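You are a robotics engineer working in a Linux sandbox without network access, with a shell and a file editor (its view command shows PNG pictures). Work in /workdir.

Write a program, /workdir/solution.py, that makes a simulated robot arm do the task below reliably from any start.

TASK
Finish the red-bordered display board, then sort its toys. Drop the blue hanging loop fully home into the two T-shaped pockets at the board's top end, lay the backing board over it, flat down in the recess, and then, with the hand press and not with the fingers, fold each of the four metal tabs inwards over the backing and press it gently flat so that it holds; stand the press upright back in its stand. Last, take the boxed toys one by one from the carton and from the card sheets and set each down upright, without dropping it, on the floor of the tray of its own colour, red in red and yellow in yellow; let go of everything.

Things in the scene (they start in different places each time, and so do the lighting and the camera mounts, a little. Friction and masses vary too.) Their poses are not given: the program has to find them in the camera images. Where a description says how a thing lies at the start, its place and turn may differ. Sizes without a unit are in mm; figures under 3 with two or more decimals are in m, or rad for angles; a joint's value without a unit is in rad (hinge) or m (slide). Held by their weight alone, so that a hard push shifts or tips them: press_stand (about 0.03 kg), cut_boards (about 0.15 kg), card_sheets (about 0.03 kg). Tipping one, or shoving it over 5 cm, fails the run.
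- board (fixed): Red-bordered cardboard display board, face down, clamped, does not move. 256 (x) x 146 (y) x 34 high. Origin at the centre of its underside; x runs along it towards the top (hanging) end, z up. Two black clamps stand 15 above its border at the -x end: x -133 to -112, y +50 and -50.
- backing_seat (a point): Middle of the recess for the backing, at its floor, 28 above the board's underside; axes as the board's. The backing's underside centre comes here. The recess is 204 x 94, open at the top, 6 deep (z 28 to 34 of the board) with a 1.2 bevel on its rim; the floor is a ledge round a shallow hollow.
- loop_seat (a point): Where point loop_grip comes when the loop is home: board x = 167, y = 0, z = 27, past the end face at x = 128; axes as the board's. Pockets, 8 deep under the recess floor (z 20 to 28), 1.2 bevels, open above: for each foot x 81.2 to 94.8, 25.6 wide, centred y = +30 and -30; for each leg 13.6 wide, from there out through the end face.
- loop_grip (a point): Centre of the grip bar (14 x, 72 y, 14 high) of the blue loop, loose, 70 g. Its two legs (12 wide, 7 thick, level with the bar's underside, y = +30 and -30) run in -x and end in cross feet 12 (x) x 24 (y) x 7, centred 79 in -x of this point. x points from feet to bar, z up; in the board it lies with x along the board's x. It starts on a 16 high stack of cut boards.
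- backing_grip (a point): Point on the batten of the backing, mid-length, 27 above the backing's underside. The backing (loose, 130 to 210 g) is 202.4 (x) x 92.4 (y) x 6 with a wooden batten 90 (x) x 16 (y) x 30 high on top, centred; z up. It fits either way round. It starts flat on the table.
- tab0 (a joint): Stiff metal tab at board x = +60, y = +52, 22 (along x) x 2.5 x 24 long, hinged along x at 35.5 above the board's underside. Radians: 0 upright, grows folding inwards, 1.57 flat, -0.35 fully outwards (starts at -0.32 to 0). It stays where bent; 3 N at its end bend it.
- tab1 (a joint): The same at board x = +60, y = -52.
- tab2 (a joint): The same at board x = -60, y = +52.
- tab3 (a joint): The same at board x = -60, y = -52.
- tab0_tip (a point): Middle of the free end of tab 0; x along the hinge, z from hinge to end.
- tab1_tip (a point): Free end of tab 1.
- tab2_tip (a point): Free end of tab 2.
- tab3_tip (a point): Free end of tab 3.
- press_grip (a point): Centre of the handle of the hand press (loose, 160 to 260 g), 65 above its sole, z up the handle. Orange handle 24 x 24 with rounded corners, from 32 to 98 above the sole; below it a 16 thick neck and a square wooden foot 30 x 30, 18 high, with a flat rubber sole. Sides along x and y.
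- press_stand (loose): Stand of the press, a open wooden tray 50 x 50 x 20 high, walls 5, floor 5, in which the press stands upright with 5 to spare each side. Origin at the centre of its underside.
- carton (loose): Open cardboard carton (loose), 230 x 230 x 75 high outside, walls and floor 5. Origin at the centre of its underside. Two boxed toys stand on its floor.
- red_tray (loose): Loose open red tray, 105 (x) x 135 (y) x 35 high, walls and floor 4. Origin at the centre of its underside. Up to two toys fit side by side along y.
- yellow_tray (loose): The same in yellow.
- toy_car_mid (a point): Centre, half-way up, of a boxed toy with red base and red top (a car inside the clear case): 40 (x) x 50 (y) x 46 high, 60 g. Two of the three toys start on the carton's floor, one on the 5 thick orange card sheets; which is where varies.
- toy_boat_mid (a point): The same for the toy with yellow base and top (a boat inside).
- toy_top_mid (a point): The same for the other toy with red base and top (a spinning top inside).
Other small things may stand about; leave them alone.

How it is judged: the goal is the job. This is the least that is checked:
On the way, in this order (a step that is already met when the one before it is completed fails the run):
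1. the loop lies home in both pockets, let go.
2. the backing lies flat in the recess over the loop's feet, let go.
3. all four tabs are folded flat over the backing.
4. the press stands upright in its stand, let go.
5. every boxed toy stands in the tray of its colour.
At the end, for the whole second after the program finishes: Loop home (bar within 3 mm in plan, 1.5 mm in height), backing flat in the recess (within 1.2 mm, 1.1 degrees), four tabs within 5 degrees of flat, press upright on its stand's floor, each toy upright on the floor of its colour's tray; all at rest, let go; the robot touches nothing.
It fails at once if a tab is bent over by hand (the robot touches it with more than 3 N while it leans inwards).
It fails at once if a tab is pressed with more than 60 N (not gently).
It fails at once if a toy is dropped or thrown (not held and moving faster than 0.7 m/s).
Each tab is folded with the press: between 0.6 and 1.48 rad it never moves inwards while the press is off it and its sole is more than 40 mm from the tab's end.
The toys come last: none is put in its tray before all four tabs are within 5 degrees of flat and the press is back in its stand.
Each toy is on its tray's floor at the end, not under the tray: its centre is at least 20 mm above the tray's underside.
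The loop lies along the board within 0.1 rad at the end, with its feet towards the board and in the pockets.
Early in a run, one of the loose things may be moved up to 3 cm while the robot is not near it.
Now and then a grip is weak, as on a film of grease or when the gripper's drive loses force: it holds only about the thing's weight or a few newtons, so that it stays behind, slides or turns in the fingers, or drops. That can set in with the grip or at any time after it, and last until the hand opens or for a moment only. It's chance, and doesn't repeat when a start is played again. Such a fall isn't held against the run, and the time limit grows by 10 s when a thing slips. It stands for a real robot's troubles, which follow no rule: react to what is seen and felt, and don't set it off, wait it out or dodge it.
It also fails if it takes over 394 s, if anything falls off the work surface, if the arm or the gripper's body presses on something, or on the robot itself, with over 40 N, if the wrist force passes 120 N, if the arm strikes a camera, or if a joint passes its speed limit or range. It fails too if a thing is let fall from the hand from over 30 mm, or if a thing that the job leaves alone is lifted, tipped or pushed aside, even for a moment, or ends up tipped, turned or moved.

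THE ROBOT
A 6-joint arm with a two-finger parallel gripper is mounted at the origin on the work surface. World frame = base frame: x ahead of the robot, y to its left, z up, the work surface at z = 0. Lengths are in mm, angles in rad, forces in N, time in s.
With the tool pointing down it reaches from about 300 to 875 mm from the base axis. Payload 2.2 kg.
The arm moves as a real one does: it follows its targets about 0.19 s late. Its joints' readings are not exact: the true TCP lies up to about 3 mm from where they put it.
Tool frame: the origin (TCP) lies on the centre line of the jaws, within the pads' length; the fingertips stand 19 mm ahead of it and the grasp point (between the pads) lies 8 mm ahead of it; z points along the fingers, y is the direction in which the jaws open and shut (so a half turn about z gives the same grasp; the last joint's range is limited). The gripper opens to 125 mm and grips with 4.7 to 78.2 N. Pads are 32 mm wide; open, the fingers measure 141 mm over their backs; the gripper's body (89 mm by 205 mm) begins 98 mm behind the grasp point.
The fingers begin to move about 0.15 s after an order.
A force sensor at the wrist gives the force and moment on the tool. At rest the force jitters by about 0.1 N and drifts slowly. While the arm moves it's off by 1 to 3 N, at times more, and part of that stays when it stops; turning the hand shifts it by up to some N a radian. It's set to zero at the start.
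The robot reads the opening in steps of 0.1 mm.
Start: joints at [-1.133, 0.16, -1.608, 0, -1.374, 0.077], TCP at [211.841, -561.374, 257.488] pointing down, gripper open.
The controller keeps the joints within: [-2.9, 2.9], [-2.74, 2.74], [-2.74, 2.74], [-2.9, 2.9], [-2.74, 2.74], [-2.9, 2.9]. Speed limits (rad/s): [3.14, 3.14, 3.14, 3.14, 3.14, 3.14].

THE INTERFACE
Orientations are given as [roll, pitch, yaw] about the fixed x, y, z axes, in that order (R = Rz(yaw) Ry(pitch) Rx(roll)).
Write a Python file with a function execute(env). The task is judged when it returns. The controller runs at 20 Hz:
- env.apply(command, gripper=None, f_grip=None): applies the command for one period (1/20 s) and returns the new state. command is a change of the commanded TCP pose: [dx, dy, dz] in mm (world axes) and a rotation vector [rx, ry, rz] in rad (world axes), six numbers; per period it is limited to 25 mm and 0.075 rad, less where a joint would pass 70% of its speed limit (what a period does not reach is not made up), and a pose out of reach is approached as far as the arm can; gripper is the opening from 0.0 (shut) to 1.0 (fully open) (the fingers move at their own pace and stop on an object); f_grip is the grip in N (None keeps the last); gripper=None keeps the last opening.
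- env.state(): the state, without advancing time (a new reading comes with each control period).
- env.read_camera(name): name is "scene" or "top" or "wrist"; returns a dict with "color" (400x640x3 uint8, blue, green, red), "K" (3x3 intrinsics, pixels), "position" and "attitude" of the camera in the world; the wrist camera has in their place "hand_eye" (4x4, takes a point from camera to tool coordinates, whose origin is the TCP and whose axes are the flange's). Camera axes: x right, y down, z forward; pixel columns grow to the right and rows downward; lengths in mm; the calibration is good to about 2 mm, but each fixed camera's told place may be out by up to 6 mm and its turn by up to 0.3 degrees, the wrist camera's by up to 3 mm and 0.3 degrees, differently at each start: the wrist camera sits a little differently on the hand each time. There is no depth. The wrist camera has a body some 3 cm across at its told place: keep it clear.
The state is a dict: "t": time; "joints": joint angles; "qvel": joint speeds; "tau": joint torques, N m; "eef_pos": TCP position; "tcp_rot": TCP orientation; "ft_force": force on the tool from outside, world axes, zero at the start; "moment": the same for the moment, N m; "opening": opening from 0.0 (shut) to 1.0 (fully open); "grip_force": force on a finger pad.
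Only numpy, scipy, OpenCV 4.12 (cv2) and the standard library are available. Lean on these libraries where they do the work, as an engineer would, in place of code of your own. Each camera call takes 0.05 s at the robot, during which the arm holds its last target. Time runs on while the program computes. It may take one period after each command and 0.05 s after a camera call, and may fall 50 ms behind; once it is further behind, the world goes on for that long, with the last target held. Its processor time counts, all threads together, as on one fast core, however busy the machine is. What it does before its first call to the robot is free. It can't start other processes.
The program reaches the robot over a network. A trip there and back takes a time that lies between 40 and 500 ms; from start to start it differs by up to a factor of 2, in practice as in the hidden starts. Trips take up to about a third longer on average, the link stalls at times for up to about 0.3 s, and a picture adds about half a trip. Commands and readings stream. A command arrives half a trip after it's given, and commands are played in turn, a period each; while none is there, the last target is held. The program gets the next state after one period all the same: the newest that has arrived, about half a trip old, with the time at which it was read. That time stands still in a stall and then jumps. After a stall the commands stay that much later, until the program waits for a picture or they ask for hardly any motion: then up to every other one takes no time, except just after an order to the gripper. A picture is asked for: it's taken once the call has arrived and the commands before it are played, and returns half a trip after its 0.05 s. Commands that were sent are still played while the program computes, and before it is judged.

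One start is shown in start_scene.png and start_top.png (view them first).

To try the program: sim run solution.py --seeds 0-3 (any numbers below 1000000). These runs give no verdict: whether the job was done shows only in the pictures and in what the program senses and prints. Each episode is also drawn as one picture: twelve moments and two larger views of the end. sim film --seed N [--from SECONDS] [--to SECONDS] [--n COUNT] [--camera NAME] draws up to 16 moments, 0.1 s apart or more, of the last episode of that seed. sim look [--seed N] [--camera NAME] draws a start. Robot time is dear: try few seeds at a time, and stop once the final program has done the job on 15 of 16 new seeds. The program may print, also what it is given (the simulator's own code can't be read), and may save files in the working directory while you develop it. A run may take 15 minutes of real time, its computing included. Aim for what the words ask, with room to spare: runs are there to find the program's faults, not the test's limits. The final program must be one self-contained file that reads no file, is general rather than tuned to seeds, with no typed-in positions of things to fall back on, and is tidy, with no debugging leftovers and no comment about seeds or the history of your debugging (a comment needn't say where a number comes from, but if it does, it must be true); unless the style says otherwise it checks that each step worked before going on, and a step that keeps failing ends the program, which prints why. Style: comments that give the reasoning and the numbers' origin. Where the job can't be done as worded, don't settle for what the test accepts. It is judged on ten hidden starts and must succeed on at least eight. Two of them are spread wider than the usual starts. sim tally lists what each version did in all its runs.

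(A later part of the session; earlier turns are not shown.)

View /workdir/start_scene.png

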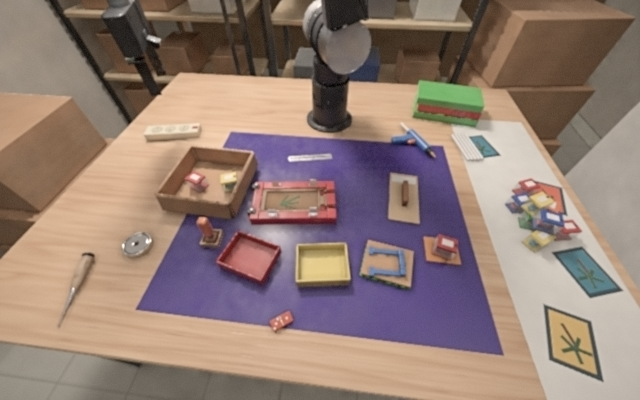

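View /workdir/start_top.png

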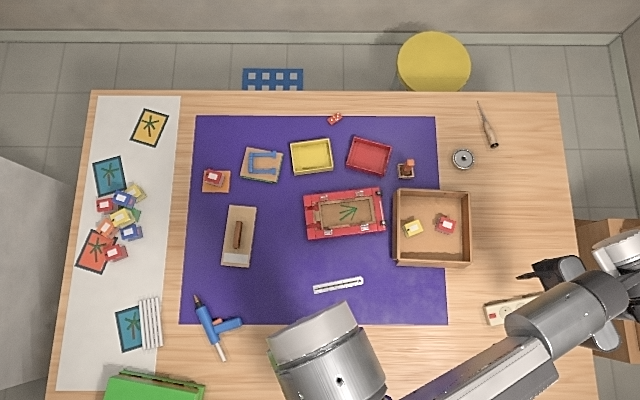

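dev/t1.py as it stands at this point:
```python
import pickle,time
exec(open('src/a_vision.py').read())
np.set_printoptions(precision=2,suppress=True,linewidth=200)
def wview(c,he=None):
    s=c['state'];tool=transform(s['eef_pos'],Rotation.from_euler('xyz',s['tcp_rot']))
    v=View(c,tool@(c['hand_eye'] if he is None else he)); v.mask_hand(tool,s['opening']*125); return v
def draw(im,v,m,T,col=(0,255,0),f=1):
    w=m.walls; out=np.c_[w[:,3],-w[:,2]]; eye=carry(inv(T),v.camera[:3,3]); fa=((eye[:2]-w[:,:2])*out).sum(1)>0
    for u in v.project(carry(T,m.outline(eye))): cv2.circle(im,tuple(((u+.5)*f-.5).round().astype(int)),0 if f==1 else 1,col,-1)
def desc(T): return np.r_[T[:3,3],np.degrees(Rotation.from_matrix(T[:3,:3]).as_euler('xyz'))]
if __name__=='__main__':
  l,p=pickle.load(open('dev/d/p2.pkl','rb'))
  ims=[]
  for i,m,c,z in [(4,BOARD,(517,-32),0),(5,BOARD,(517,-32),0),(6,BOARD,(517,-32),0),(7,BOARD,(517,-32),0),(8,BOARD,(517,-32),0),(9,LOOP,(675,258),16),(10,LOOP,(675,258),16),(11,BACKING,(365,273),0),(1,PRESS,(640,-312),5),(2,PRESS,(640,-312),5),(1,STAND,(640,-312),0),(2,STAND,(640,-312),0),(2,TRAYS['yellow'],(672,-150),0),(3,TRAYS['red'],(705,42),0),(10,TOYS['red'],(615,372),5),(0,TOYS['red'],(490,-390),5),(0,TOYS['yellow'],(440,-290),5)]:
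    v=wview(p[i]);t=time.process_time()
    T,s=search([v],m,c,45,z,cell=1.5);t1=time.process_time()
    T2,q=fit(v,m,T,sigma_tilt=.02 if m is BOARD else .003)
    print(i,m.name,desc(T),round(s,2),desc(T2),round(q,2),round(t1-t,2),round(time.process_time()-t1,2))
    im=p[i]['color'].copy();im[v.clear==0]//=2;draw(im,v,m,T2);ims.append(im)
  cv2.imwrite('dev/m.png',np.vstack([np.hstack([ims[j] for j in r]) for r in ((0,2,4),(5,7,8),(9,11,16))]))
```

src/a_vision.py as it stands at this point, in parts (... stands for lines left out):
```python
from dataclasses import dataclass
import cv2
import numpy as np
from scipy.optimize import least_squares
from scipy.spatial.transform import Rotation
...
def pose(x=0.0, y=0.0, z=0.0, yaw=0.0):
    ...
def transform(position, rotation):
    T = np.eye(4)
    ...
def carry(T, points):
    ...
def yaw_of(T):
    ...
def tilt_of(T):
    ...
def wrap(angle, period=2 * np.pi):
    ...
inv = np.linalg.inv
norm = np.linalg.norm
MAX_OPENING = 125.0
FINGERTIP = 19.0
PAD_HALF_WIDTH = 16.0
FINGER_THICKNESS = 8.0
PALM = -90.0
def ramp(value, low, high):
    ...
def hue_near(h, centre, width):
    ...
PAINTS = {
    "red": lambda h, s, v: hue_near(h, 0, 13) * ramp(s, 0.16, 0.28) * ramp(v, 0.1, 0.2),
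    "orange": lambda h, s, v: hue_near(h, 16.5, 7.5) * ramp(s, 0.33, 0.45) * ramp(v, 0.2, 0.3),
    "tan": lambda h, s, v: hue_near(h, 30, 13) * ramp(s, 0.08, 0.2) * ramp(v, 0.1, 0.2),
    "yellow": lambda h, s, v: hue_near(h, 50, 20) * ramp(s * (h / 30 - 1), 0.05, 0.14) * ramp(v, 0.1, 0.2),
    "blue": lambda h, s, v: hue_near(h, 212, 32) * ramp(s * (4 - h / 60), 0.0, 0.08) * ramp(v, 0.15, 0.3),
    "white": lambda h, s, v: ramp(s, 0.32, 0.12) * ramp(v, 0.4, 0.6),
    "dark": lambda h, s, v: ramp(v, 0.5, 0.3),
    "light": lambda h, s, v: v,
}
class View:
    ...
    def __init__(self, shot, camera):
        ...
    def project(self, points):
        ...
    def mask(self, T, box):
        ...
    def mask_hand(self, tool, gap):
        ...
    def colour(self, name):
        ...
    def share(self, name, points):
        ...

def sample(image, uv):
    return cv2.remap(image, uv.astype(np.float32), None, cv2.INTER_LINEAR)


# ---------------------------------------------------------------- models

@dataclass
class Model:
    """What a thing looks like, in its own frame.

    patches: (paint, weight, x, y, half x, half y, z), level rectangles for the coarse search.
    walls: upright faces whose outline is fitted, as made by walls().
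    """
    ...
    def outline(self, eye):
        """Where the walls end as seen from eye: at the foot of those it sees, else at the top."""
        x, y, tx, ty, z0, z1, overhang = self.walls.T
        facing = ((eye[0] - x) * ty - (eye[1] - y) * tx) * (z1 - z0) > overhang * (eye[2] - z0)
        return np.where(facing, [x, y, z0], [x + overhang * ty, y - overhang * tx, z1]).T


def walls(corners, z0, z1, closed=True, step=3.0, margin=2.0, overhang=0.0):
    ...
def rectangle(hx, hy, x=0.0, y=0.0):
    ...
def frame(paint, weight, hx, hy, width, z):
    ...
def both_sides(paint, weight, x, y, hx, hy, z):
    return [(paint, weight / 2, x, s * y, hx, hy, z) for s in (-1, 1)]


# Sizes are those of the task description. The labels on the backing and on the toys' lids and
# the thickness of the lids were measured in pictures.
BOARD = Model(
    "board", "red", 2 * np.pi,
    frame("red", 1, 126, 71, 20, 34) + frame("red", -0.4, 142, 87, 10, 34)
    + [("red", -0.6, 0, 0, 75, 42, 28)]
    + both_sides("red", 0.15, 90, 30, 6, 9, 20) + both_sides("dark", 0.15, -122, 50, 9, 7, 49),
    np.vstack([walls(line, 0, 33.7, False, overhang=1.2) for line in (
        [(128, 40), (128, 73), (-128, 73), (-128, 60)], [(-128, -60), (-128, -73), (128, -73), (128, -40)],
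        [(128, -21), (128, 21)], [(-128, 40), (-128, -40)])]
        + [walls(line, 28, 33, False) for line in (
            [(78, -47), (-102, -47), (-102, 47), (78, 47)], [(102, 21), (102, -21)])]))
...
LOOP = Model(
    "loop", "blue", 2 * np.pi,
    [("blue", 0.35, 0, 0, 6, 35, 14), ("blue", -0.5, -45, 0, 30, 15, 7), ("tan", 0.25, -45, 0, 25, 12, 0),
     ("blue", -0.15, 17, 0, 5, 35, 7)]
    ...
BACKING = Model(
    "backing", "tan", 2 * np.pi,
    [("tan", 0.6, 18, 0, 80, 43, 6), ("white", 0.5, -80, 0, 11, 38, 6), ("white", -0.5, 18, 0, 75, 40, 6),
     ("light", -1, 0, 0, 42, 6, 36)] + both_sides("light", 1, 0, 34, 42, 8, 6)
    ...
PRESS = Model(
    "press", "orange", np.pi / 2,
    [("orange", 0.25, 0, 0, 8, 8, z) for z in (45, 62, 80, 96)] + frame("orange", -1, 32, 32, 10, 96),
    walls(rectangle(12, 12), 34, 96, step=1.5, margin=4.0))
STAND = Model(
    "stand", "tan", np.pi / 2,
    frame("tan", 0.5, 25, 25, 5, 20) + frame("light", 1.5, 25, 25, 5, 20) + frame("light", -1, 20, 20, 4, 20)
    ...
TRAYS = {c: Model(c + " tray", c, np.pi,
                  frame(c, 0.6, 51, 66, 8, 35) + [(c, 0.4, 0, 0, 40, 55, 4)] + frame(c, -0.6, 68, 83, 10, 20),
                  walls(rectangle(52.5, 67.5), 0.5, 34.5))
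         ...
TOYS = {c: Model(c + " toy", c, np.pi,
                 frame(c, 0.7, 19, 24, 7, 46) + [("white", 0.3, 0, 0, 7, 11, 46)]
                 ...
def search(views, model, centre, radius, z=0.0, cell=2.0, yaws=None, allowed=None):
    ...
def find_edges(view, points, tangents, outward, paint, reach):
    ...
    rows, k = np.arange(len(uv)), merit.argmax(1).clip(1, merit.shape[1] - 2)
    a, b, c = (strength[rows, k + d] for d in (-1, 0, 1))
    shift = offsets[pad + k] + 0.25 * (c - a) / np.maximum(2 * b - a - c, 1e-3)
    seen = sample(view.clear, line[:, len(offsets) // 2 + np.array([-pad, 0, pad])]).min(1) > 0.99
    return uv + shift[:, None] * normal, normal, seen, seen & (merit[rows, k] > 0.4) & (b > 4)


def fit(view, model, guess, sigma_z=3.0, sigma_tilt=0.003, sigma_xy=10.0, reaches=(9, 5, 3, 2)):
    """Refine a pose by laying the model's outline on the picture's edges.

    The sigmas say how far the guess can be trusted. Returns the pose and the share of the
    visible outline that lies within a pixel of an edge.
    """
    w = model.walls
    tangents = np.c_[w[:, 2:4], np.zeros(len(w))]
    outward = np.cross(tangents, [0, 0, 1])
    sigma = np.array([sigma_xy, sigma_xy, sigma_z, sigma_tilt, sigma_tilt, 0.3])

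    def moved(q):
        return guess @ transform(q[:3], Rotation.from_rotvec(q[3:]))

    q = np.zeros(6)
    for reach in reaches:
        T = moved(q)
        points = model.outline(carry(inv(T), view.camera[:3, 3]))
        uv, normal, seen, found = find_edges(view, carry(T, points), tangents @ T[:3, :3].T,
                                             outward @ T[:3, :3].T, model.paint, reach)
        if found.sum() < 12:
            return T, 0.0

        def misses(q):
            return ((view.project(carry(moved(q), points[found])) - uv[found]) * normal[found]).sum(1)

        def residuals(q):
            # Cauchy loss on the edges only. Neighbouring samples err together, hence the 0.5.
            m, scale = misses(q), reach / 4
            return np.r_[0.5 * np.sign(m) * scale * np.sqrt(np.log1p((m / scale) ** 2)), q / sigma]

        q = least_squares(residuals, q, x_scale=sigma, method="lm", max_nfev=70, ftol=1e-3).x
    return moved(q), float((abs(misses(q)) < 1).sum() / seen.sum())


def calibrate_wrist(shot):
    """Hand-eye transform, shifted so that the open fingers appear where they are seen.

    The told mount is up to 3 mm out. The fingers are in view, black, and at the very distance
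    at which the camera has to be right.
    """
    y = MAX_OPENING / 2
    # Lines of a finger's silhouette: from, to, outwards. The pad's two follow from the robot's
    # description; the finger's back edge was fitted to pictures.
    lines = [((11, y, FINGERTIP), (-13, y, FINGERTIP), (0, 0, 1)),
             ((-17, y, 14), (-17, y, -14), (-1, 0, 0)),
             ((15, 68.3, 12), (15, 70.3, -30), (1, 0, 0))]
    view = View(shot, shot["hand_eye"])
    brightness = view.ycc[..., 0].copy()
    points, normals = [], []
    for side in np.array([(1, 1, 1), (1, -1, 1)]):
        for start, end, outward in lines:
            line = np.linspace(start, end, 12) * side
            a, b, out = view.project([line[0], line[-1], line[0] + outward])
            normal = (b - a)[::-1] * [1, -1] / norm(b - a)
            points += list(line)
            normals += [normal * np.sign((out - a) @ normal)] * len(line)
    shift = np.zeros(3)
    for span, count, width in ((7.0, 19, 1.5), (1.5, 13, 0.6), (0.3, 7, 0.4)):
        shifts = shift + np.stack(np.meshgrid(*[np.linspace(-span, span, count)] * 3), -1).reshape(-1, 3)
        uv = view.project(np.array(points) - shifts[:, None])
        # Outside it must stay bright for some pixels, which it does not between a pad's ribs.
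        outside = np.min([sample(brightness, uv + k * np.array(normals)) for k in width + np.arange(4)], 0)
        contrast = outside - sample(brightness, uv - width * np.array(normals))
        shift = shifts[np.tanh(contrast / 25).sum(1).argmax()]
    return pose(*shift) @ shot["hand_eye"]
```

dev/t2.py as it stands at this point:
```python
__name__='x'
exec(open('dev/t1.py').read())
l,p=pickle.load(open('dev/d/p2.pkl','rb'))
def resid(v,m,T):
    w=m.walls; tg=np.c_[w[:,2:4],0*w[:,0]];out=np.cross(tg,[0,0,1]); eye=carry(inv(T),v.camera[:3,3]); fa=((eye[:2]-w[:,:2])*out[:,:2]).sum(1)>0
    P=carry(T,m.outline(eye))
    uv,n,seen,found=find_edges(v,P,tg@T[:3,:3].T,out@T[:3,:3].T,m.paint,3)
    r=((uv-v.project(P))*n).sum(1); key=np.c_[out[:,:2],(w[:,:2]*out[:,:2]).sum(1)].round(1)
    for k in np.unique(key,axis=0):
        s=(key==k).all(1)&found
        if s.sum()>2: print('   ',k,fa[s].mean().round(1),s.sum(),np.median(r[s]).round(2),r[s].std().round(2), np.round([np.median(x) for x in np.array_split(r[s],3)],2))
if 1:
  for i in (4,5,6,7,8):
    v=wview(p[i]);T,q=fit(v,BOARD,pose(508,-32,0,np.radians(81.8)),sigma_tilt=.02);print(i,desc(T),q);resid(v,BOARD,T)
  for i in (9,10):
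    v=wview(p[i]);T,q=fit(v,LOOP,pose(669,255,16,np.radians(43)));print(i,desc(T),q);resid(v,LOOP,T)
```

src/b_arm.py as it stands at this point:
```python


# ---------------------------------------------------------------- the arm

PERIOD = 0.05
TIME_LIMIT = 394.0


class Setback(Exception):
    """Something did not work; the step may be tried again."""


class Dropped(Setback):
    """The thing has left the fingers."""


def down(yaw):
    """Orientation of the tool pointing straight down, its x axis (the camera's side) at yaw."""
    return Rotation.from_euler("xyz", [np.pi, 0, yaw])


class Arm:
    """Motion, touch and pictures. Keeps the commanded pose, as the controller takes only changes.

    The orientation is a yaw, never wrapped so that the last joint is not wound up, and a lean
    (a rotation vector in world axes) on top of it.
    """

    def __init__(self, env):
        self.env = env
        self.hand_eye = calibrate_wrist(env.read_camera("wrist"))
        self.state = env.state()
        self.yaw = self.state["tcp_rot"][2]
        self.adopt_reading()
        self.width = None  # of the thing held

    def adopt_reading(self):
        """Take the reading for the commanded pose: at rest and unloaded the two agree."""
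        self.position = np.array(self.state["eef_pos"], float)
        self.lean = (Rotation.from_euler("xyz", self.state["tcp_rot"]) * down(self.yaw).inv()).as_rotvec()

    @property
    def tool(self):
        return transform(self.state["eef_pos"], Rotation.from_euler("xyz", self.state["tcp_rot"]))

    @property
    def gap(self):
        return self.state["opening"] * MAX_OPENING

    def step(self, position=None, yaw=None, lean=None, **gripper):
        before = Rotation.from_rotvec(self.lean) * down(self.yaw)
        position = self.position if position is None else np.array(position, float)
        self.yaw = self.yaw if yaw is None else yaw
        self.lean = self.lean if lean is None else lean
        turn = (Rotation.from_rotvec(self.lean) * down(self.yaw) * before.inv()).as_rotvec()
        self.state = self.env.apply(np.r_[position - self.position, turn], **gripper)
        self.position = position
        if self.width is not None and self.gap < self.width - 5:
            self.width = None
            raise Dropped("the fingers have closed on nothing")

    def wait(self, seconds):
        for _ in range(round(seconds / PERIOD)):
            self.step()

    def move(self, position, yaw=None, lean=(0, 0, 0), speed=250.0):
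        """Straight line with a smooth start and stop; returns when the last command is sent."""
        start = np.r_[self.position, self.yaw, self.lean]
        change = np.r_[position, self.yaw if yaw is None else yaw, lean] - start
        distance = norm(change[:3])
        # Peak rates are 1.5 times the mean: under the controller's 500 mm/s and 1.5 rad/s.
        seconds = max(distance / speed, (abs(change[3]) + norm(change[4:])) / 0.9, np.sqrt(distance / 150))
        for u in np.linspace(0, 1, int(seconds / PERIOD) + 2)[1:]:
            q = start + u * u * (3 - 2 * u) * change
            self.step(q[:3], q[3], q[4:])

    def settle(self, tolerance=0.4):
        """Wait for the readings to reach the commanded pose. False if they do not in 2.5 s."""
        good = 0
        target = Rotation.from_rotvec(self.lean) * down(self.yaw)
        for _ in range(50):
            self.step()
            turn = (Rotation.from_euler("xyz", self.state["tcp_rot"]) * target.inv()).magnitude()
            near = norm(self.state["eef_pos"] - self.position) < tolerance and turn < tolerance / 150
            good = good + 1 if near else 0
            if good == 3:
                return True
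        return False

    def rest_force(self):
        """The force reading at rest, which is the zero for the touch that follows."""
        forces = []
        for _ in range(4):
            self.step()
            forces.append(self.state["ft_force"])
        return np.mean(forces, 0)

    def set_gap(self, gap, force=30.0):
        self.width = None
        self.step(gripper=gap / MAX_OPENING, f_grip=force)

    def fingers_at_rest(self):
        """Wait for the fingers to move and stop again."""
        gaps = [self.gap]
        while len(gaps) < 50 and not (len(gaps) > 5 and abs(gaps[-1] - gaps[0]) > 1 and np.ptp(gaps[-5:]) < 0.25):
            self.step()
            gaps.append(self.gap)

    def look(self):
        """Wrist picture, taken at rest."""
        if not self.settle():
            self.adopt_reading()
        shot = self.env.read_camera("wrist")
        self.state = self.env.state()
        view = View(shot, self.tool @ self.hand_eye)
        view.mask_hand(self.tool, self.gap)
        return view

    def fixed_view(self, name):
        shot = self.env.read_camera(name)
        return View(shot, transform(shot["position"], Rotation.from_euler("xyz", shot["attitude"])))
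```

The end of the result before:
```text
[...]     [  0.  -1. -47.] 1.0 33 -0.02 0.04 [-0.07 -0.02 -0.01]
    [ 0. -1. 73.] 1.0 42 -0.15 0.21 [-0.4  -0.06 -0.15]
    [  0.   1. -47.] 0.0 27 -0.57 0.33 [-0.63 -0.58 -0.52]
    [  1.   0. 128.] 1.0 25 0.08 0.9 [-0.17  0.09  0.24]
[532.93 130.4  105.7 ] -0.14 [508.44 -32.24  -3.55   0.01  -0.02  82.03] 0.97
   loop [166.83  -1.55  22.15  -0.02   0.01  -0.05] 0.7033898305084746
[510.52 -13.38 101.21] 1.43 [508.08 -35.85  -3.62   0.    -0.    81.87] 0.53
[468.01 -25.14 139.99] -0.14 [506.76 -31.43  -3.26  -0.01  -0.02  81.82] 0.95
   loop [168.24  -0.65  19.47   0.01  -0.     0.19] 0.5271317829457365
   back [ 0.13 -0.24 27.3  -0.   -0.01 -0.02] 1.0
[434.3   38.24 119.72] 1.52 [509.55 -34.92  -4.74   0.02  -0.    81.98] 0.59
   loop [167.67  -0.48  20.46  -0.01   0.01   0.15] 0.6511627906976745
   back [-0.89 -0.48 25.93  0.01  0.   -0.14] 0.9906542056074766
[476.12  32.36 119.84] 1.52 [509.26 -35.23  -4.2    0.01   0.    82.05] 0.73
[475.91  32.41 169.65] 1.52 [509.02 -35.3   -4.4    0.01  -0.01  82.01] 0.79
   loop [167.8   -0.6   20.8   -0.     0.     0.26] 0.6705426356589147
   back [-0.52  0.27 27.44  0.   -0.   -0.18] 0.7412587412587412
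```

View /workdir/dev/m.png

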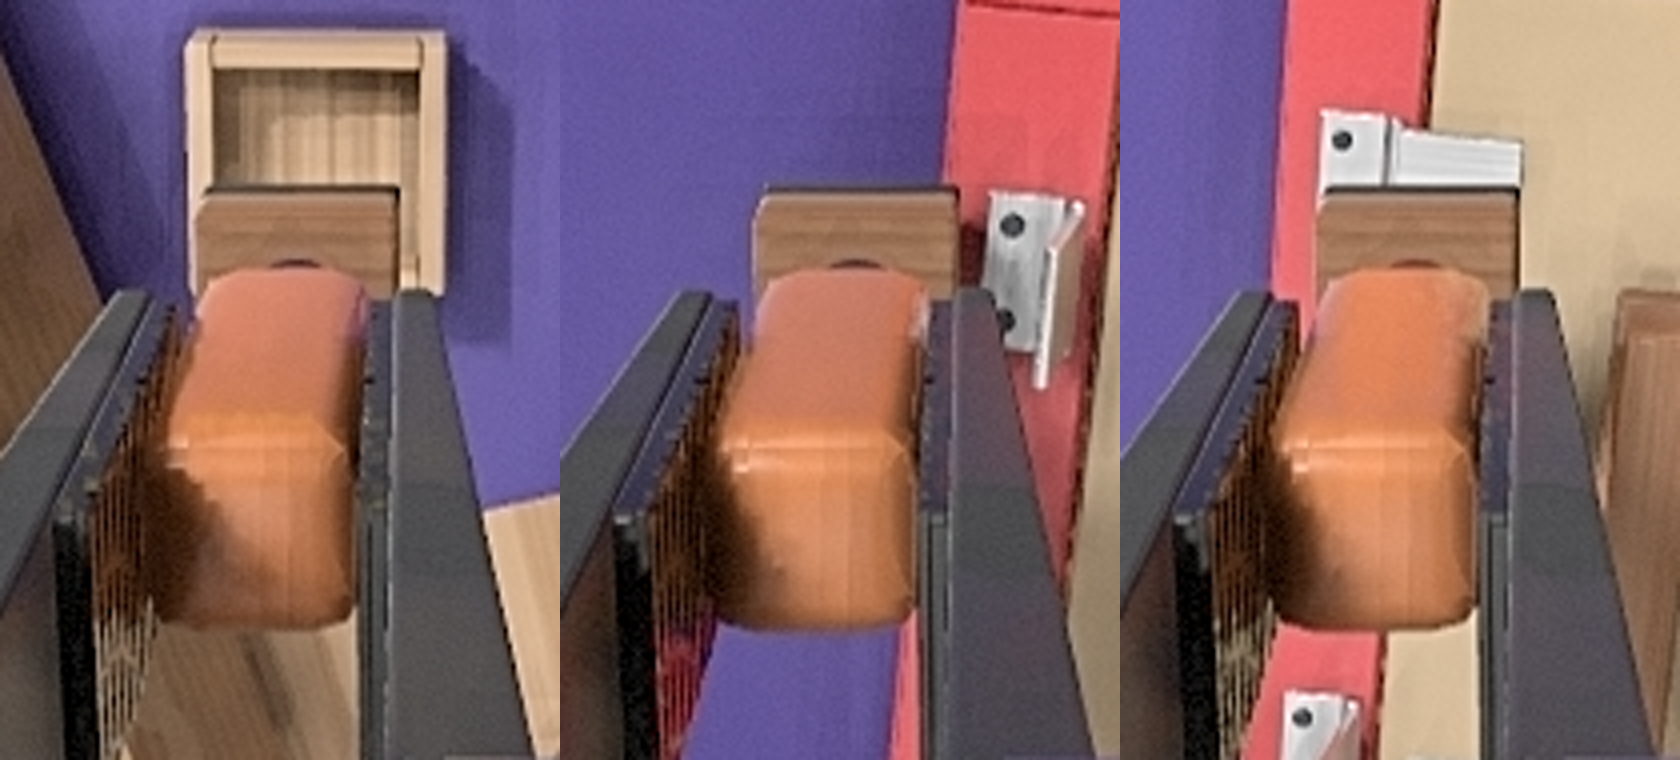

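```bash
cd /workdir; python3 - <<'E'
s=open('src/a_vision.py').read()
a=s.index("    # Lines of a finger's");b=s.index('    view = View(shot, shot["hand_eye"])')
s=s[:a]+'''    # Lines of a finger's silhouette (from, to, outwards): the pad's tip, its far side and the
    # finger's back. They were fitted to pictures of many mounts, taking the mean error as nil.
    lines = [((12, y, 16), (-12, y, 16), (0, 0, 1)),
             ((-15.5, y, 11), (-15.5, y, -17), (-1, 0, 0)),
             ((16.5, 68.3, 9), (16.5, 70.3, -33), (1, 0, 0))]
'''+s[b:]
s=s.replace("[(102, 21), (102, -21)]","[(102, -21), (102, 21)]") if 0 else s
s=s.replace("((7.0, 19, 1.5),","((5.0, 15, 1.5),")
s=s.replace('''        return np.where(facing, [x, y, z0], [x + overhang * ty, y - overhang * tx, z1]).T''','''        return np.where(facing, [x, y, z0], [x + overhang * ty, y - overhang * tx, z1]).T, facing''')
s=s.replace("points = model.outline(carry(inv(T), view.camera[:3, 3]))","points, facing = model.outline(carry(inv(T), view.camera[:3, 3]))")
s=s.replace('''            # Cauchy loss on the edges only. Neighbouring samples err together, hence the 0.5.
''','''            # Cauchy loss on the edges only. Neighbouring samples err together, hence weights under
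            # one; a wall's foot counts least, as it lies in shadow and close to the wall's top.
''').replace("np.r_[0.5 * np.sign(m)","np.r_[weight * np.sign(m)").replace('''        def misses(q):''','''        weight = np.where(facing[found], 0.2, 0.5)

        def misses(q):''')
s=s.replace("            return T, 0.0\n\n        weight","            return T, 0.0\n        weight")
open('src/a_vision.py','w').write(s)
for f in('dev/t1.py','dev/t2.py'):
    s=open(f).read().replace("m.outline(eye)","m.outline(eye)[0]");open(f,'w').write(s)
E
cat > dev/e2.py <<'E'
def desc(T): return np.r_[T[:3,3],np.degrees(Rotation.from_matrix(T[:3,:3]).as_euler('xyz'))]
def execute(env):
    np.set_printoptions(precision=2,suppress=True,linewidth=200)
    a=Arm(env); print(a.hand_eye[:3,3]-[75.064,17.092,-186.157]); B,_=search([a.fixed_view('top')],BOARD,(500,0),150,0,5); y=yaw_of(B)
    def see(tag,p,yaw):
        nonlocal B
        a.move(carry(B0,p),yaw); B,q=fit(a.look(),BOARD,B); print(tag,desc(B),round(q,2))
    B0=B
    see('c',(0,40,140),y-np.pi/2); B0=B
    see('end+',(149,0,85),y-np.pi/2)
    a.move(carry(B0,(180,0,85))); see('end-',(149,0,85),y-np.pi/2)
    a.move(carry(B0,(149,30,85))); see('endy',(149,0,85),y-np.pi/2)
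    see('seat',(167,0,62),y-np.pi/2)
    a.move(carry(B0,(167,0,100)))
    see('y0',(20,0,101),y); B1=B
    see('y180',(-20,0,101),y-np.pi)
    a.set_gap(5); a.move(carry(B,(0,61,70)),y-np.pi/2); a.move(carry(B,(0,61,60))); a.settle(); f0=a.rest_force()
    while a.state['ft_force'][2]-f0[2]<3: a.step(a.position-[0,0,.15])
    print('board z by touch',a.state['eef_pos'][2]-19-34)
    a.move(a.position+[0,0,20])
E
cat src/a_vision.py src/b_arm.py dev/e2.py dev/rec.py > dev/run.py; sim run dev/run.py --seeds 3-5
```

```text
seed 3: ran (31.62 s, 0.12 s of it while the program computed)
  peaks (forces smoothed over 0.04 s; joint_speed as a share of its limit): {'wrist_N': 12.13, 'joint_speed': 0.5}
  printed:
    [-0.25  0.26 -1.09]
    c [526.22 -38.5    0.93   0.02  -0.02  91.57] 0.88
    end+ [527.35 -39.91   0.06   0.04  -0.04  91.63] 0.8
    end- [527.36 -40.06   0.25   0.05  -0.07  91.62] 0.83
    endy [527.34 -39.94   0.06   0.07  -0.09  91.62] 0.82
    seat [527.48 -41.37  -1.15   0.08  -0.1   91.62] 0.78
    y0 [526.56 -40.98   0.9    0.08  -0.07  91.54] 0.84
    y180 [527.74 -38.66   1.16   0.08  -0.07  91.53] 0.98
    board z by touch -0.43695703685851583
    key 231401
seed 4: ran (31.92 s, 0.05 s of it while the program computed)
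  peaks (forces smoothed over 0.04 s; joint_speed as a share of its limit): {'wrist_N': 13.0, 'joint_speed': 0.49}
  printed:
    [-0.81  0.31 -3.4 ]
    c [530.62 -30.46  -0.43   0.02  -0.02  83.04] 0.92
    end+ [531.85 -32.12  -3.15   0.02  -0.01  83.1 ] 0.78
    end- [531.79 -32.27  -4.46   0.02  -0.01  83.06] 0.84
    endy [531.79 -32.2   -5.     0.02  -0.    83.05] 0.83
    seat [531.55 -35.55  -3.9    0.02  -0.    83.07] 0.88
    y0 [530.94 -32.91  -0.36   0.02  -0.    83.06] 0.84
    y180 [531.89 -30.55  -0.27   0.02  -0.02  83.07] 0.87
    board z by touch -0.42669509170735154
    key 207998
seed 5: ran (31.97 s, 0.08 s of it while the program computed)
  peaks (forces smoothed over 0.04 s; joint_speed as a share of its limit): {'wrist_N': 13.35, 'joint_speed': 0.49}
  printed:
    [-2.49 -0.25 -2.28]
    c [503.09  50.4   -0.56   0.01   0.    86.3 ] 0.92
    end+ [503.43  49.12  -6.15  -0.02  -0.    86.31] 0.78
    end- [503.4   49.08  -7.12  -0.04  -0.    86.27] 0.77
    endy [503.4   49.04  -7.23  -0.06  -0.    86.25] 0.75
    seat [503.41  48.76  -5.35  -0.06  -0.01  86.26] 0.56
    y0 [503.42  48.64  -0.32  -0.06  -0.02  86.31] 0.87
    y180 [503.97  50.86  -0.35  -0.06  -0.01  86.3 ] 0.97
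    board z by touch -0.47821608973775653
    key 216895
seed 3 drawn, picture: /workdir/pics/film_50_3.png
seed 4 drawn, picture: /workdir/pics/film_50_4.png
seed 5 drawn, picture: /workdir/pics/film_50_5.png
3 run
```

```bash
cd /workdir; python3 - <<'E'
s=open('src/a_vision.py').read()
s=s.replace("walls(line, 28, 33, False) for","walls(line, 28, 33, False, overhang=-0.4) for")
a=s.index("def fit(view");b=s.index("def calibrate_wrist")
s=s[:a]+'''def fit(views, model, guess, sigma_z=1.5, sigma_tilt=0.003, sigma_xy=10.0, reaches=(9, 5, 3, 2)):
    """Refine a pose by laying the model's outline on the edges in the pictures.

    The sigmas say how far the guess can be trusted. Returns the pose and its support: the share
    of the visible outline that lies within a pixel and a half of an edge.
    """
    tangents = np.c_[model.walls[:, 2:4], np.zeros(len(model.walls))]
    outward = np.cross(tangents, [0, 0, 1])
    sigma = np.array([sigma_xy, sigma_xy, sigma_z, sigma_tilt, sigma_tilt, 0.3])

    def moved(q):
        return guess @ transform(q[:3], Rotation.from_rotvec(q[3:]))

    def misses(q):
        T = moved(q)
        return np.concatenate([((view.project(carry(T, points)) - uv) * normal).sum(1)
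                               for view, points, uv, normal in edges])

    def residuals(q):
        m, scale = misses(q), reach / 4  # Cauchy loss, on the edges only
        return np.r_[np.array(weights) * np.sign(m) * scale * np.sqrt(np.log1p((m / scale) ** 2)), q / sigma]

    q = np.zeros(6)
    for reach in reaches:
        T, edges, weights, visible = moved(q), [], [], 0
        for view in views:
            points, facing = model.outline(carry(inv(T), view.camera[:3, 3]))
            uv, normal, seen, found = find_edges(view, carry(T, points), tangents @ T[:3, :3].T,
                                                 outward @ T[:3, :3].T, model.paint, reach)
            edges.append((view, points[found], uv[found], normal[found]))
            # Neighbouring samples err together, hence weights under one. A wall's foot counts
            # least: it lies in shadow and is easily taken for the wall's top.
            weights += list(np.where(facing[found], 0.2, 0.5))
            visible += seen.sum()
        if len(weights) < 12:
            return T, 0.0
        q = least_squares(residuals, q, x_scale=sigma, method="lm", max_nfev=100, ftol=1e-3).x
    return moved(q), float((abs(misses(q)) < 1.5).sum() / visible)


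'''+s[b:]
open('src/a_vision.py','w').write(s)

s=open('src/b_arm.py').read()
a=s.index("    def rest_force");b=s.index("    def set_gap")
s=s[:a]+'''    def go(self, T, speed=250.0):
        """Move to a tool pose, with the last joint within half a turn of its middle."""
        axis = np.cross([0, 0, -1], T[:3, 2])
        lean = axis / max(norm(axis), 1e-9) * np.arctan2(norm(axis), -T[2, 2])
        yaw = yaw_of(Rotation.from_rotvec(-lean).as_matrix() @ T[:3, :3])
        self.move(T[:3, 3], azimuth(T) + wrap(yaw - azimuth(T)), lean, speed)

    def rise(self, z, speed=120.0):
        if z > self.position[2]:
            self.move([*self.position[:2], z], lean=self.lean, speed=speed)

    def feel(self, target, speed, limit):
        """Creep to target, stopping when the force passes limit. Returns that force, or None.

        The news of a touch takes up to 0.9 s to stop the arm, which gives some 6 N per mm
        (measured), so a touch costs about 5 N more for every mm/s, unless target is nearer.
        """
        self.settle(1.0)
        forces = []
        for _ in range(4):  # the sensor's zero shifts with every move, so it is taken afresh
            self.step()
            forces.append(self.state["ft_force"])
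        zero, start = np.mean(forces, 0), self.position
        steps = int(norm(target - start) / speed / PERIOD) + 1
        for k in range(1, steps + 26):
            self.step(start + min(k / steps, 1) * (target - start))
            force = self.state["ft_force"] - zero
            if norm(force) > limit:
                self.move(self.state["eef_pos"], lean=self.lean)
                return force
            if norm(self.state["eef_pos"] - target) < 0.3:
                break
        return None

    def lower(self, z, speed, limit):
        return self.feel(np.r_[self.position[:2], z], speed, limit)

'''+s[b:]
s=s.replace('''class Arm:''','''def azimuth(T):
    """The first joint's angle over T. The last joint's angle is this less the tool's yaw."""
    return np.arctan2(T[1, 3], T[0, 3])


class Arm:''')
a=s.index("    def set_gap");b=s.index("    def look")
s=s[:a]+'''    def open(self, gap, wait=True):
        self.width = None
        self.step(gripper=gap / MAX_OPENING, f_grip=30.0)
        if wait:
            self.await_gap(gap)

    def await_gap(self, gap):
        for _ in range(60):
            if abs(self.gap - gap) < 2:
                return
            self.step()
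        raise Setback("the fingers are blocked")

    def close(self, width, force):
        """Grip a thing of known width; from then on every step watches that it is still there."""
        self.step(gripper=0.0, f_grip=force)
        gaps = [self.gap]
        while len(gaps) < 50 and (len(gaps) < 6 or gaps[0] - gaps[-1] < 1 or np.ptp(gaps[-5:]) > 0.25):
            self.step()
            gaps.append(self.gap)
        if abs(self.gap - width) > 3:
            raise Setback(f"the fingers closed to {self.gap:.0f} mm, not {width:.0f}")
        self.width = width

'''+s[b:]
open('src/b_arm.py','w').write(s)
E
cat > src/c_job.py <<'E'


# ---------------------------------------------------------------- the job

@dataclass
class Grip:
    width: float    # of the thing between the pads
    gap: float      # of the fingers before and after
    height: float   # of the TCP above the thing's underside
    top: float      # of the thing, above its underside
    turn: float     # of the tool against the thing
    period: float   # turn that gives an equal grip
    force: float


# The loop is held across its bar, so that the pads' width takes the legs' weight and sets its
# turn; the fingertips stop 2.5 mm above what it lies on. Backing and press are held at their grip
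# points, 8 mm ahead of the TCP; round the press the fingers open no wider than its stand, which
# may stand against the carton. A toy is held by its 40 mm side, which leaves room for the fingers
# across a tray.
LOOP_GRIP = Grip(14, 34, 21.5, 14, np.pi / 2, np.pi, 50)
BACKING_GRIP = Grip(16, 38, 35, 36, 0, np.pi, 60)
PRESS_GRIP = Grip(24, 36, 73, 98, 0, np.pi / 2, 70)
TOY_GRIP = Grip(40, 56, 35, 46, np.pi / 2, np.pi, 30)

LOOP_SEAT = pose(167, 0, 20)
BACKING_SEAT = pose(0, 0, 28)
TABS = [(-60, -1), (60, -1), (60, 1), (-60, 1)]  # board x, side
FLAT_TAB = 36.75      # top of a folded tab: hinge 35.5 and half of 2.5
FLOOR_OF_STAND, FLOOR_OF_TRAY = 5.0, 4.0

# Heights to pass over things: 8 to 12 mm above them.
OVER_BOARD = 72.0     # tabs 60, batten 64
OVER_CARTON = 87.0
OVER_PRESS = 115.0
TRAVEL = 145.0        # of the empty hand's TCP, its tips 19 lower

ATTEMPTS = 4
SUPPORT = 0.5         # least share of an outline that has to be found to believe a fit
FLIP = np.diag([1.0, -1, -1, 1])  # from a level frame to a tool pointing down


@dataclass
class Thing:
    model: Model
    grip: Grip
    pose: np.ndarray
    lost: bool = False        # it fell or was left at an unknown height: pose is only a hint
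    held: np.ndarray = None   # its pose in the tool's frame


def lifted(T, dz):
    return pose(z=dz) @ T


def offset(a, b):
    """How far pose b is from pose a: in plan, in height, and in tilt."""
    d = inv(a) @ b
    return norm(d[:2, 3]), d[2, 3], tilt_of(d)


class Job:
    def __init__(self, env):
        self.arm = Arm(env)
        self.top, self.scene = self.arm.fixed_view("top"), self.arm.fixed_view("scene")
        # Large, plain things first: each rules its own place out for those that follow.
        self.taken = []
        self.board = self.spot(BOARD, 0, 6, (140, 85))
        self.trays = {c: self.spot(model, 0, 5, (65, 80)) for c, model in TRAYS.items()}
        self.loop = Thing(LOOP, LOOP_GRIP, self.spot(LOOP, 16, 4, (30, 40)))
        self.backing = Thing(BACKING, BACKING_GRIP, self.spot(BACKING, 0, 5, (110, 55)))
        self.toys = [Thing(TOYS[c], TOY_GRIP, self.spot(TOYS[c], 5, 3, (40, 45))) for c in ("red", "red", "yellow")]
        self.press = Thing(PRESS, PRESS_GRIP, self.spot(PRESS, FLOOR_OF_STAND, 3, (30, 30)))
        self.stand = None
        self.folded = set()

    # ---- finding

    def spot(self, model, z, cell, half_size):
        """Rough pose from the fixed cameras: the best match within reach on ground not yet taken."""
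        def free(x, y):
            ok = (np.hypot(x, y) > 280) & (np.hypot(x, y) < 875)
            for T, (hx, hy) in self.taken:
                u, v = (r[0] * x + r[1] * y + r[3] for r in inv(T)[:2])
                ok &= (abs(u) > hx) | (abs(v) > hy)
            return ok

        # The press is a speck from above, but the only upright orange column in both pictures.
        views, yaws = ([self.top, self.scene], [0.0]) if model is PRESS else ([self.top], None)
        T, score = search(views, model, (450, 0), 620, z, cell, yaws, free)
        self.taken.append((T, half_size))
        log(model.name, 'spot', desc(T), score)
        return T

    def look_at(self, point, yaw, z=TRAVEL, ahead=45.0):
        """Picture with the empty hand over point, which lies ahead of the TCP, towards the camera."""
        arm = self.arm
        arm.rise(min(z, TRAVEL))
        arm.open(MAX_OPENING, wait=False)
        arm.go(pose(*point[:2], z, yaw) @ pose(-ahead) @ FLIP)
        arm.await_gap(MAX_OPENING)
        return arm.look()

    def measure(self, view, model, guess, radius=45.0, **sigmas):
        """Exact pose of a thing known to within radius, which allows for its having been nudged."""
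        rough, score = search([view], model, guess[:2, 3], radius, guess[2, 3], 3.0 if model is BOARD else 1.5)
        T, support = fit([view], model, rough, **sigmas)
        log(model.name, 'measure', desc(T), score, support)
        if support < SUPPORT or score < 0.45:
            raise Setback(f"the {model.name} is not where it was thought to be")
        return T

    @staticmethod
    def tool_yaw(T, turn, period):
        """Of the equal yaws for a tool over T, the one that turns the last joint least."""
        return azimuth(T) + wrap(yaw_of(T) + turn - azimuth(T), period)

    def view_board(self):
        """The whole board lies across the picture, which fixes its height well."""
        view = self.look_at(self.board[:2, 3], self.tool_yaw(self.board, np.pi / 2, np.pi), ahead=40)
        self.board = self.measure(view, BOARD, self.board, 25, sigma_z=5)
        return view

    def locate(self, thing):
        yaw = self.tool_yaw(thing.pose, thing.grip.turn, thing.grip.period)
        view = self.look_at(thing.pose[:2, 3], yaw, ahead=20 if thing is self.backing else 45)
        thing.pose = self.measure(view, thing.model, thing.pose)

    # ---- handling

    def pick(self, thing, clearance):
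        """Grip a thing where it was last measured and lift its underside to clearance."""
        arm, grip = self.arm, thing.grip
        turn = self.tool_yaw(thing.pose, grip.turn, grip.period) - yaw_of(thing.pose)
        grasp = thing.pose @ pose(z=grip.height, yaw=turn) @ FLIP
        arm.open(grip.gap, wait=False)
        arm.go(pose(z=max(TRAVEL - grasp[2, 3], 0)) @ grasp)
        arm.await_gap(grip.gap)
        arm.go(grasp @ pose(z=grip.height - FINGERTIP - grip.top - 6))
        if arm.feel(grasp[:3, 3], 20, 12) is not None:
            raise Setback(f"the fingers met something on the way to the {thing.model.name}")
        # The pads square the thing up and centre it; only along them is it where it was seen.
        thing.held = inv(pose(z=grip.height, yaw=turn) @ FLIP)
        arm.close(grip.width, grip.force)
        if thing is self.press:
            self.press_patch = self.foot_patch(arm.look(), 0)
        arm.rise(clearance + grip.height)
        self.check_hold(thing, arm.look())

    def foot_patch(self, view, margin):
        """The piece of the picture that shows the front of the held press's foot and neck."""
        u, v = view.project(carry(self.arm.tool @ self.press.held, (0, 0, 0)))
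        x = view.project(carry(self.arm.tool @ pose(13, 0, PRESS_GRIP.height), (0, 0, 0)))
        return cv2.getRectSubPix(view.ycc[..., 0].copy(), (40 + 2 * margin, 32 + 2 * margin), (x[0], x[1] + 11))

    def check_hold(self, thing, view):
        """Measure how the thing sits in the fingers; it is a setback if it has slid or turned much."""
        name = thing.model.name
        if thing is self.press:
            # Too little of its outline shows, so it is compared with the picture taken on gripping.
            _, likeness, _, at = cv2.minMaxLoc(cv2.matchTemplate(self.foot_patch(view, 12), self.press_patch,
                                                                 cv2.TM_CCOEFF_NORMED))
            log('press hold', likeness, at)
            if likeness < 0.5 or norm(np.subtract(at, 12)) > 2.5:
                raise Setback("the press has moved in the fingers")
            return
        expected = self.arm.tool @ thing.held
        T, support = fit([view], thing.model, expected, sigma_z=4, sigma_tilt=0.02, sigma_xy=3)
        plan, height, tilt = offset(expected, T)
        log(name, 'hold', desc(inv(expected) @ T), support)
        if support < SUPPORT or plan > 5 or abs(height) > 5 or tilt > 0.06:
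            raise Setback(f"the {name} has moved in the fingers")
        if thing not in self.toys:  # a lid is too small to tell better than the grasp did
            thing.held = inv(self.arm.tool) @ T

    def bring(self, thing, T, speed=250.0):
        """Move the held thing to pose T."""
        self.arm.go(T @ inv(thing.held), speed)

    def nearest_way_round(self, thing, T):
        """T, turned by the thing's symmetry so that the last joint has least to turn."""
        period = np.pi if thing is self.backing else thing.model.period
        error = yaw_of(T @ inv(thing.held)) - azimuth(T)
        return T @ pose(yaw=wrap(error, period) - error)

    def height_left(self, thing, T):
        """How far the held thing is above the pose T, by the commanded position."""
        return self.arm.position[2] - (T @ inv(thing.held))[2, 3]

    def set_down(self, thing, T, speed, force):
        """Lower the thing until it bears or is 2.5 mm past T. Returns the force felt, if any."""
        felt = self.arm.lower((T @ inv(thing.held))[2, 3] - 2.5, speed, force)
        log(thing.model.name, 'set down', self.height_left(thing, T), felt)
        return felt

    def release(self, thing):
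        thing.pose, thing.held = self.arm.tool @ thing.held, None
        self.arm.open(thing.grip.gap)

    def fit_into_board(self, thing, seat, above, shift, box):
        """Bring a held thing over its seat, aim it there by sight and push it home.

        The play is 0.8 mm, less than the arm's and the camera's errors. So thing and board are
        measured in one picture, from `above` the seat, which cancels both; the shift along the
        board is the one that shows the board's end clearly. box is the room the thing takes.
        """
        arm = self.arm
        seat = inv(self.board) @ self.nearest_way_round(thing, self.board @ seat)
        if thing is self.backing:
            shift *= np.sign((seat @ inv(thing.held))[0, 0])
        self.bring(thing, self.board @ pose(shift, 0, OVER_BOARD - seat[2, 3]) @ seat)
        self.bring(thing, self.board @ pose(shift, 0, above) @ seat)
        view = arm.look()
        self.check_hold(thing, view)
        view.mask(arm.tool @ thing.held, box)
        board, support = fit([view], BOARD, self.board, sigma_z=0.3, sigma_xy=3)
        log('board in hand', desc(inv(self.board) @ board), support)
        if support < SUPPORT:
            raise Setback("the board cannot be made out")
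        target = board @ seat
        self.bring(thing, lifted(target, above))
        for _ in range(ATTEMPTS):
            self.bring(thing, lifted(target, 14 if thing is self.loop else 9), 60)
            force = self.set_down(thing, target, 6, 14)
            if self.height_left(thing, target) < 2:
                self.release(thing)
                return
            # Caught on a bevel, whose sideways push points to the opening.
            target = pose(*0.8 * force[:2] / norm(force[:2])) @ target
        raise Setback(f"the {thing.model.name} will not go in")

    def check_seated(self, thing, seat, view):
        expected = self.board @ seat
        thing.pose, support = fit([view], thing.model, expected, sigma_z=6, sigma_tilt=0.03)
        plan, height, tilt = offset(expected, thing.pose)
        log(thing.model.name, 'seated', desc(inv(expected) @ thing.pose), support)
        if support < SUPPORT or plan > 2.5 or height > 3 or tilt > 0.035:
            thing.lost = True
            raise Setback(f"the {thing.model.name} is not home")

    def attempt(self, name, thing, step):
        """Run a step until it works. After a setback the thing is put down and gripped afresh."""
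        for _ in range(ATTEMPTS):
            try:
                step()
                print(f"{self.arm.state['t']:.0f} s: {name}: done")
                return
            except Setback as setback:
                print(f"{self.arm.state['t']:.0f} s: {name}: {setback}")
                raise Failure(f"{name}: no luck in {ATTEMPTS} tries")

    # ---- the steps

    def seat_loop(self):
        self.locate(self.loop)
        self.pick(self.loop, OVER_BOARD)
        self.fit_into_board(self.loop, LOOP_SEAT, 20, -18, ((0, 0), (0, 0), (0, 0)))
        view = self.look_at(carry(self.board, (70, 0, 0)), self.arm.yaw, ahead=40)
        self.board = self.measure(view, BOARD, self.board, 10, sigma_z=0.3)
        self.check_seated(self.loop, LOOP_SEAT, view)

    def seat_backing(self):
        self.locate(self.backing)
        self.pick(self.backing, OVER_BOARD)
        self.fit_into_board(self.backing, BACKING_SEAT, 38, 8, ((-102, 102), (-47, 47), (0, 6)))
        view = self.view_board()
        self.check_seated(self.backing, BACKING_SEAT, view)
        self.check_seated(self.loop, LOOP_SEAT, view)

    def fold_tab(self, x, side):
        """Sweep the press's foot inwards over the tab, then press it flat with the sole."""
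        arm, press = self.arm, self.press

        def sole(y, z):
            # The jaws close along the board's y, so the push bears on a pad and not on friction.
            turn = self.tool_yaw(self.board, 0, np.pi) - yaw_of(self.board)
            return self.board @ pose(x, side * y, z, turn) @ FLIP @ pose(z=-PRESS_GRIP.height)

        # At y = 83 the foot is 6 clear of a tab that leans fully outwards. With the sole at 47 the
        # foot's edge bends the tab to about 1.1 rad, and the tab's end then passes under it. At
        # y = 35 the sole covers the tab's end and is off its hinge.
        start = sole(83, 47)
        arm.go(lifted(start, arm.position[2] - start[2, 3]))
        arm.go(start, 80)
        view = arm.look()
        self.check_hold(press, view)
        if arm.feel(sole(35, 47)[:3, 3], 20, 25) is not None:
            raise Setback("the press met something other than a tab")
        flat = sole(35, FLAT_TAB)[2, 3]
        force = arm.lower(flat - 5, 5, 10)
        log('tab', x, side, arm.position[2] - flat, force)
        # The tab gives way at 3 N; 10 N at the height of a flat tab means that it lies on the backing.
        if force is None or arm.position[2] - flat > 3:
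            raise Setback("the tab did not come to lie flat")
        arm.rise(sole(35, OVER_BOARD)[2, 3])

    def fold_tabs(self):
        arm, press = self.arm, self.press
        if self.stand is None:
            view = self.look_at(press.pose[:2, 3], azimuth(press.pose), TRAVEL + 15, 65)
            self.stand = self.measure(view, STAND, lifted(press.pose, -press.pose[2, 3]))
            press.pose = self.measure(view, PRESS, lifted(self.stand, FLOOR_OF_STAND), 12, sigma_z=0.3)
        self.pick(press, OVER_CARTON)
        for tab in TABS:
            if tab not in self.folded:
                self.fold_tab(*tab)
                self.folded.add(tab)
        arm.rise(OVER_CARTON + PRESS_GRIP.height)
        seat = self.nearest_way_round(press, self.stand)
        aside = lifted(seat, OVER_CARTON) @ inv(press.held) @ pose(-35)
        arm.go(aside)
        view = arm.look()
        self.check_hold(press, view)
        self.stand = self.measure(view, STAND, self.stand)
        seat = lifted(self.nearest_way_round(press, self.stand), FLOOR_OF_STAND)
        self.bring(press, lifted(seat, OVER_CARTON - FLOOR_OF_STAND))
        self.bring(press, lifted(seat, 22), 80)
        self.set_down(press, seat, 10, 5)
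        if self.height_left(press, seat) > 6:
            raise Setback("the press is caught on its stand's rim")
        self.release(press)
        view = self.look_at(seat[:2, 3], arm.yaw, TRAVEL + 15, 65)
        self.stand = self.measure(view, STAND, self.stand, 15)
        press.pose = self.measure(view, PRESS, seat, 15, sigma_z=0.3)
        if offset(self.stand, press.pose)[0] > 8:
            raise Setback("the press does not stand in its stand")
        view = self.view_board()
        for x, side in TABS:
            points = carry(self.board, [(x + dx, side * y, FLAT_TAB) for dx in (-7, 0, 7) for y in (31, 35, 39, 43)])
            log('tab look', view.share('tan', points), view.share('white', points))

    def view_tray(self, colour):
        tray = self.trays[colour]
        view = self.look_at(tray[:2, 3], self.tool_yaw(tray, 0, np.pi))
        self.trays[colour] = self.measure(view, TRAYS[colour], tray)
        return view

    def sort_toy(self, toy, y):
        arm, colour = self.arm, toy.model.paint
        self.locate(toy)
        place = self.trays[colour] @ pose(0, y, FLOOR_OF_TRAY)
        self.pick(toy, OVER_PRESS)
        place = self.nearest_way_round(toy, place)
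        self.bring(toy, lifted(place, OVER_PRESS - FLOOR_OF_TRAY))
        self.bring(toy, lifted(place, 38), 120)
        self.set_down(toy, place, 15, 5)
        if self.height_left(toy, place) > 25:
            raise Setback("the toy is caught on the tray's rim")
        self.release(toy)
        view = self.view_tray(colour)
        toy.pose = self.measure(view, toy.model, place, 15, sigma_z=5)

    def run(self):
        self.arm.move(self.arm.position + [0, 0, 5])
        self.arm.wait(1.2)
        self.arm.adopt_reading()
        self.view_board()
        self.attempt("loop", self.loop, self.seat_loop)
        self.attempt("backing", self.backing, self.seat_backing)
        self.attempt("tabs", self.press, self.fold_tabs)
        for c in self.trays:
            self.view_tray(c)
        for toy, y in zip(self.toys, (29.5, -29.5, 0)):
            self.attempt(toy.model.name, toy, lambda: self.sort_toy(toy, y))


class Failure(Exception):
    pass


def execute(env):
    try:
        Job(env).run()
    except Failure as failure:
        print(f"Giving up. {failure}")
E
sed -i 's/^@dataclass$/@dataclass(eq=False)/' src/c_job.py src/a_vision.py
cat >> dev/rec.py <<'E'
np.set_printoptions(precision=2,suppress=True,linewidth=200)
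def desc(T): return np.r_[T[:3,3],np.degrees(Rotation.from_matrix(T[:3,:3]).as_euler('xyz'))]
def log(*a): print('     ',*[round(x,2) if isinstance(x,float) else x for x in a])
E
cat src/a_vision.py src/b_arm.py src/c_job.py dev/rec.py > dev/run.py; sim run dev/run.py --seeds 1
```

```text
seed 1: ran (74.58 s, 3.25 s of it while the program computed)
  peaks (forces smoothed over 0.04 s; joint_speed as a share of its limit): {'wrist_N': 18.26, 'joint_speed': 0.5}
  printed:
          board spot [488.94 -45.64   0.     0.     0.    93.6 ] 1.07
          red tray spot [704.15  76.54   0.     0.     0.    20.  ] 0.85
          yellow tray spot [ 696.18 -129.21    0.      0.      0.     10.  ] 0.91
          loop spot [614. 268.  16.   0.   0.  90.] 0.99
          backing spot [394.67 305.39   0.     0.     0.     7.5 ] 1.23
          red toy spot [ 486.18 -267.26    5.      0.      0.    162.  ] 1.08
          red toy spot [598.35 380.48   5.     0.     0.   171.  ] 0.96
          yellow toy spot [ 450.97 -371.9     5.      0.      0.     18.  ] 1.08
          press spot [ 621. -264.    5.    0.    0.    0.] 0.59
          board measure [493.81 -52.85  -0.21   0.01  -0.02  97.9 ] 1.05 0.96
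          loop measure [619.11 256.17  15.44  -0.01   0.    89.94] 1.23 0.86
          loop hold [ 0.09  0.08  1.13  0.67 -0.42 -0.17] 0.92
          loop hold [ 0.08 -0.15  0.54 -0.44  0.14  0.1 ] 0.76
          board in hand [-1.55 -0.86 -0.02  0.01  0.    0.06] 0.93
          loop set down 0.24 [-3.4   1.32 15.05]
          board measure [494.26 -53.4   -0.32   0.01  -0.1   97.91] 0.93 0.96
          loop seated [-0.   -0.73 -0.34  0.08  0.17  0.09] 0.86
    33 s: loop: done
          backing measure [385.65 279.21  -0.05  -0.     0.03   8.53] 1.16 1.0
          backing hold [-0.12  0.16  0.07 -0.14 -0.25  0.06] 0.99
          backing hold [-0.14 -0.09 -0.05  0.08  0.11 -0.01] 0.98
          board in hand [ 1.04 -0.92  0.15 -0.02  0.04 -0.  ] 0.99
          backing set down 0.23 [-3.69  0.97 14.71]
          board measure [493.58 -52.94  -0.32  -0.    -0.02  97.88] 0.84 0.97
          backing seated [-0.14 -0.64  0.01 -0.21 -0.3   0.04] 1.0
          loop seated [ 0.75 -0.22 -0.92  0.44 -0.3   0.53] 0.59
    57 s: backing: done
          stand measure [ 622.87 -275.65    0.21   -0.     -0.     86.14] 0.48 0.82
          press measure [ 623.06 -276.96    5.2     0.      0.     87.39] 0.97 0.88
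          press hold 0.58 (12, 13)
          press hold 0.44 (0, 13)
    73 s: tabs: the press has moved in the fingers
    Giving up. tabs: no luck in 4 tries
    key 206942
seed 1 drawn, picture: /workdir/pics/film_51_1.png
1 run
```

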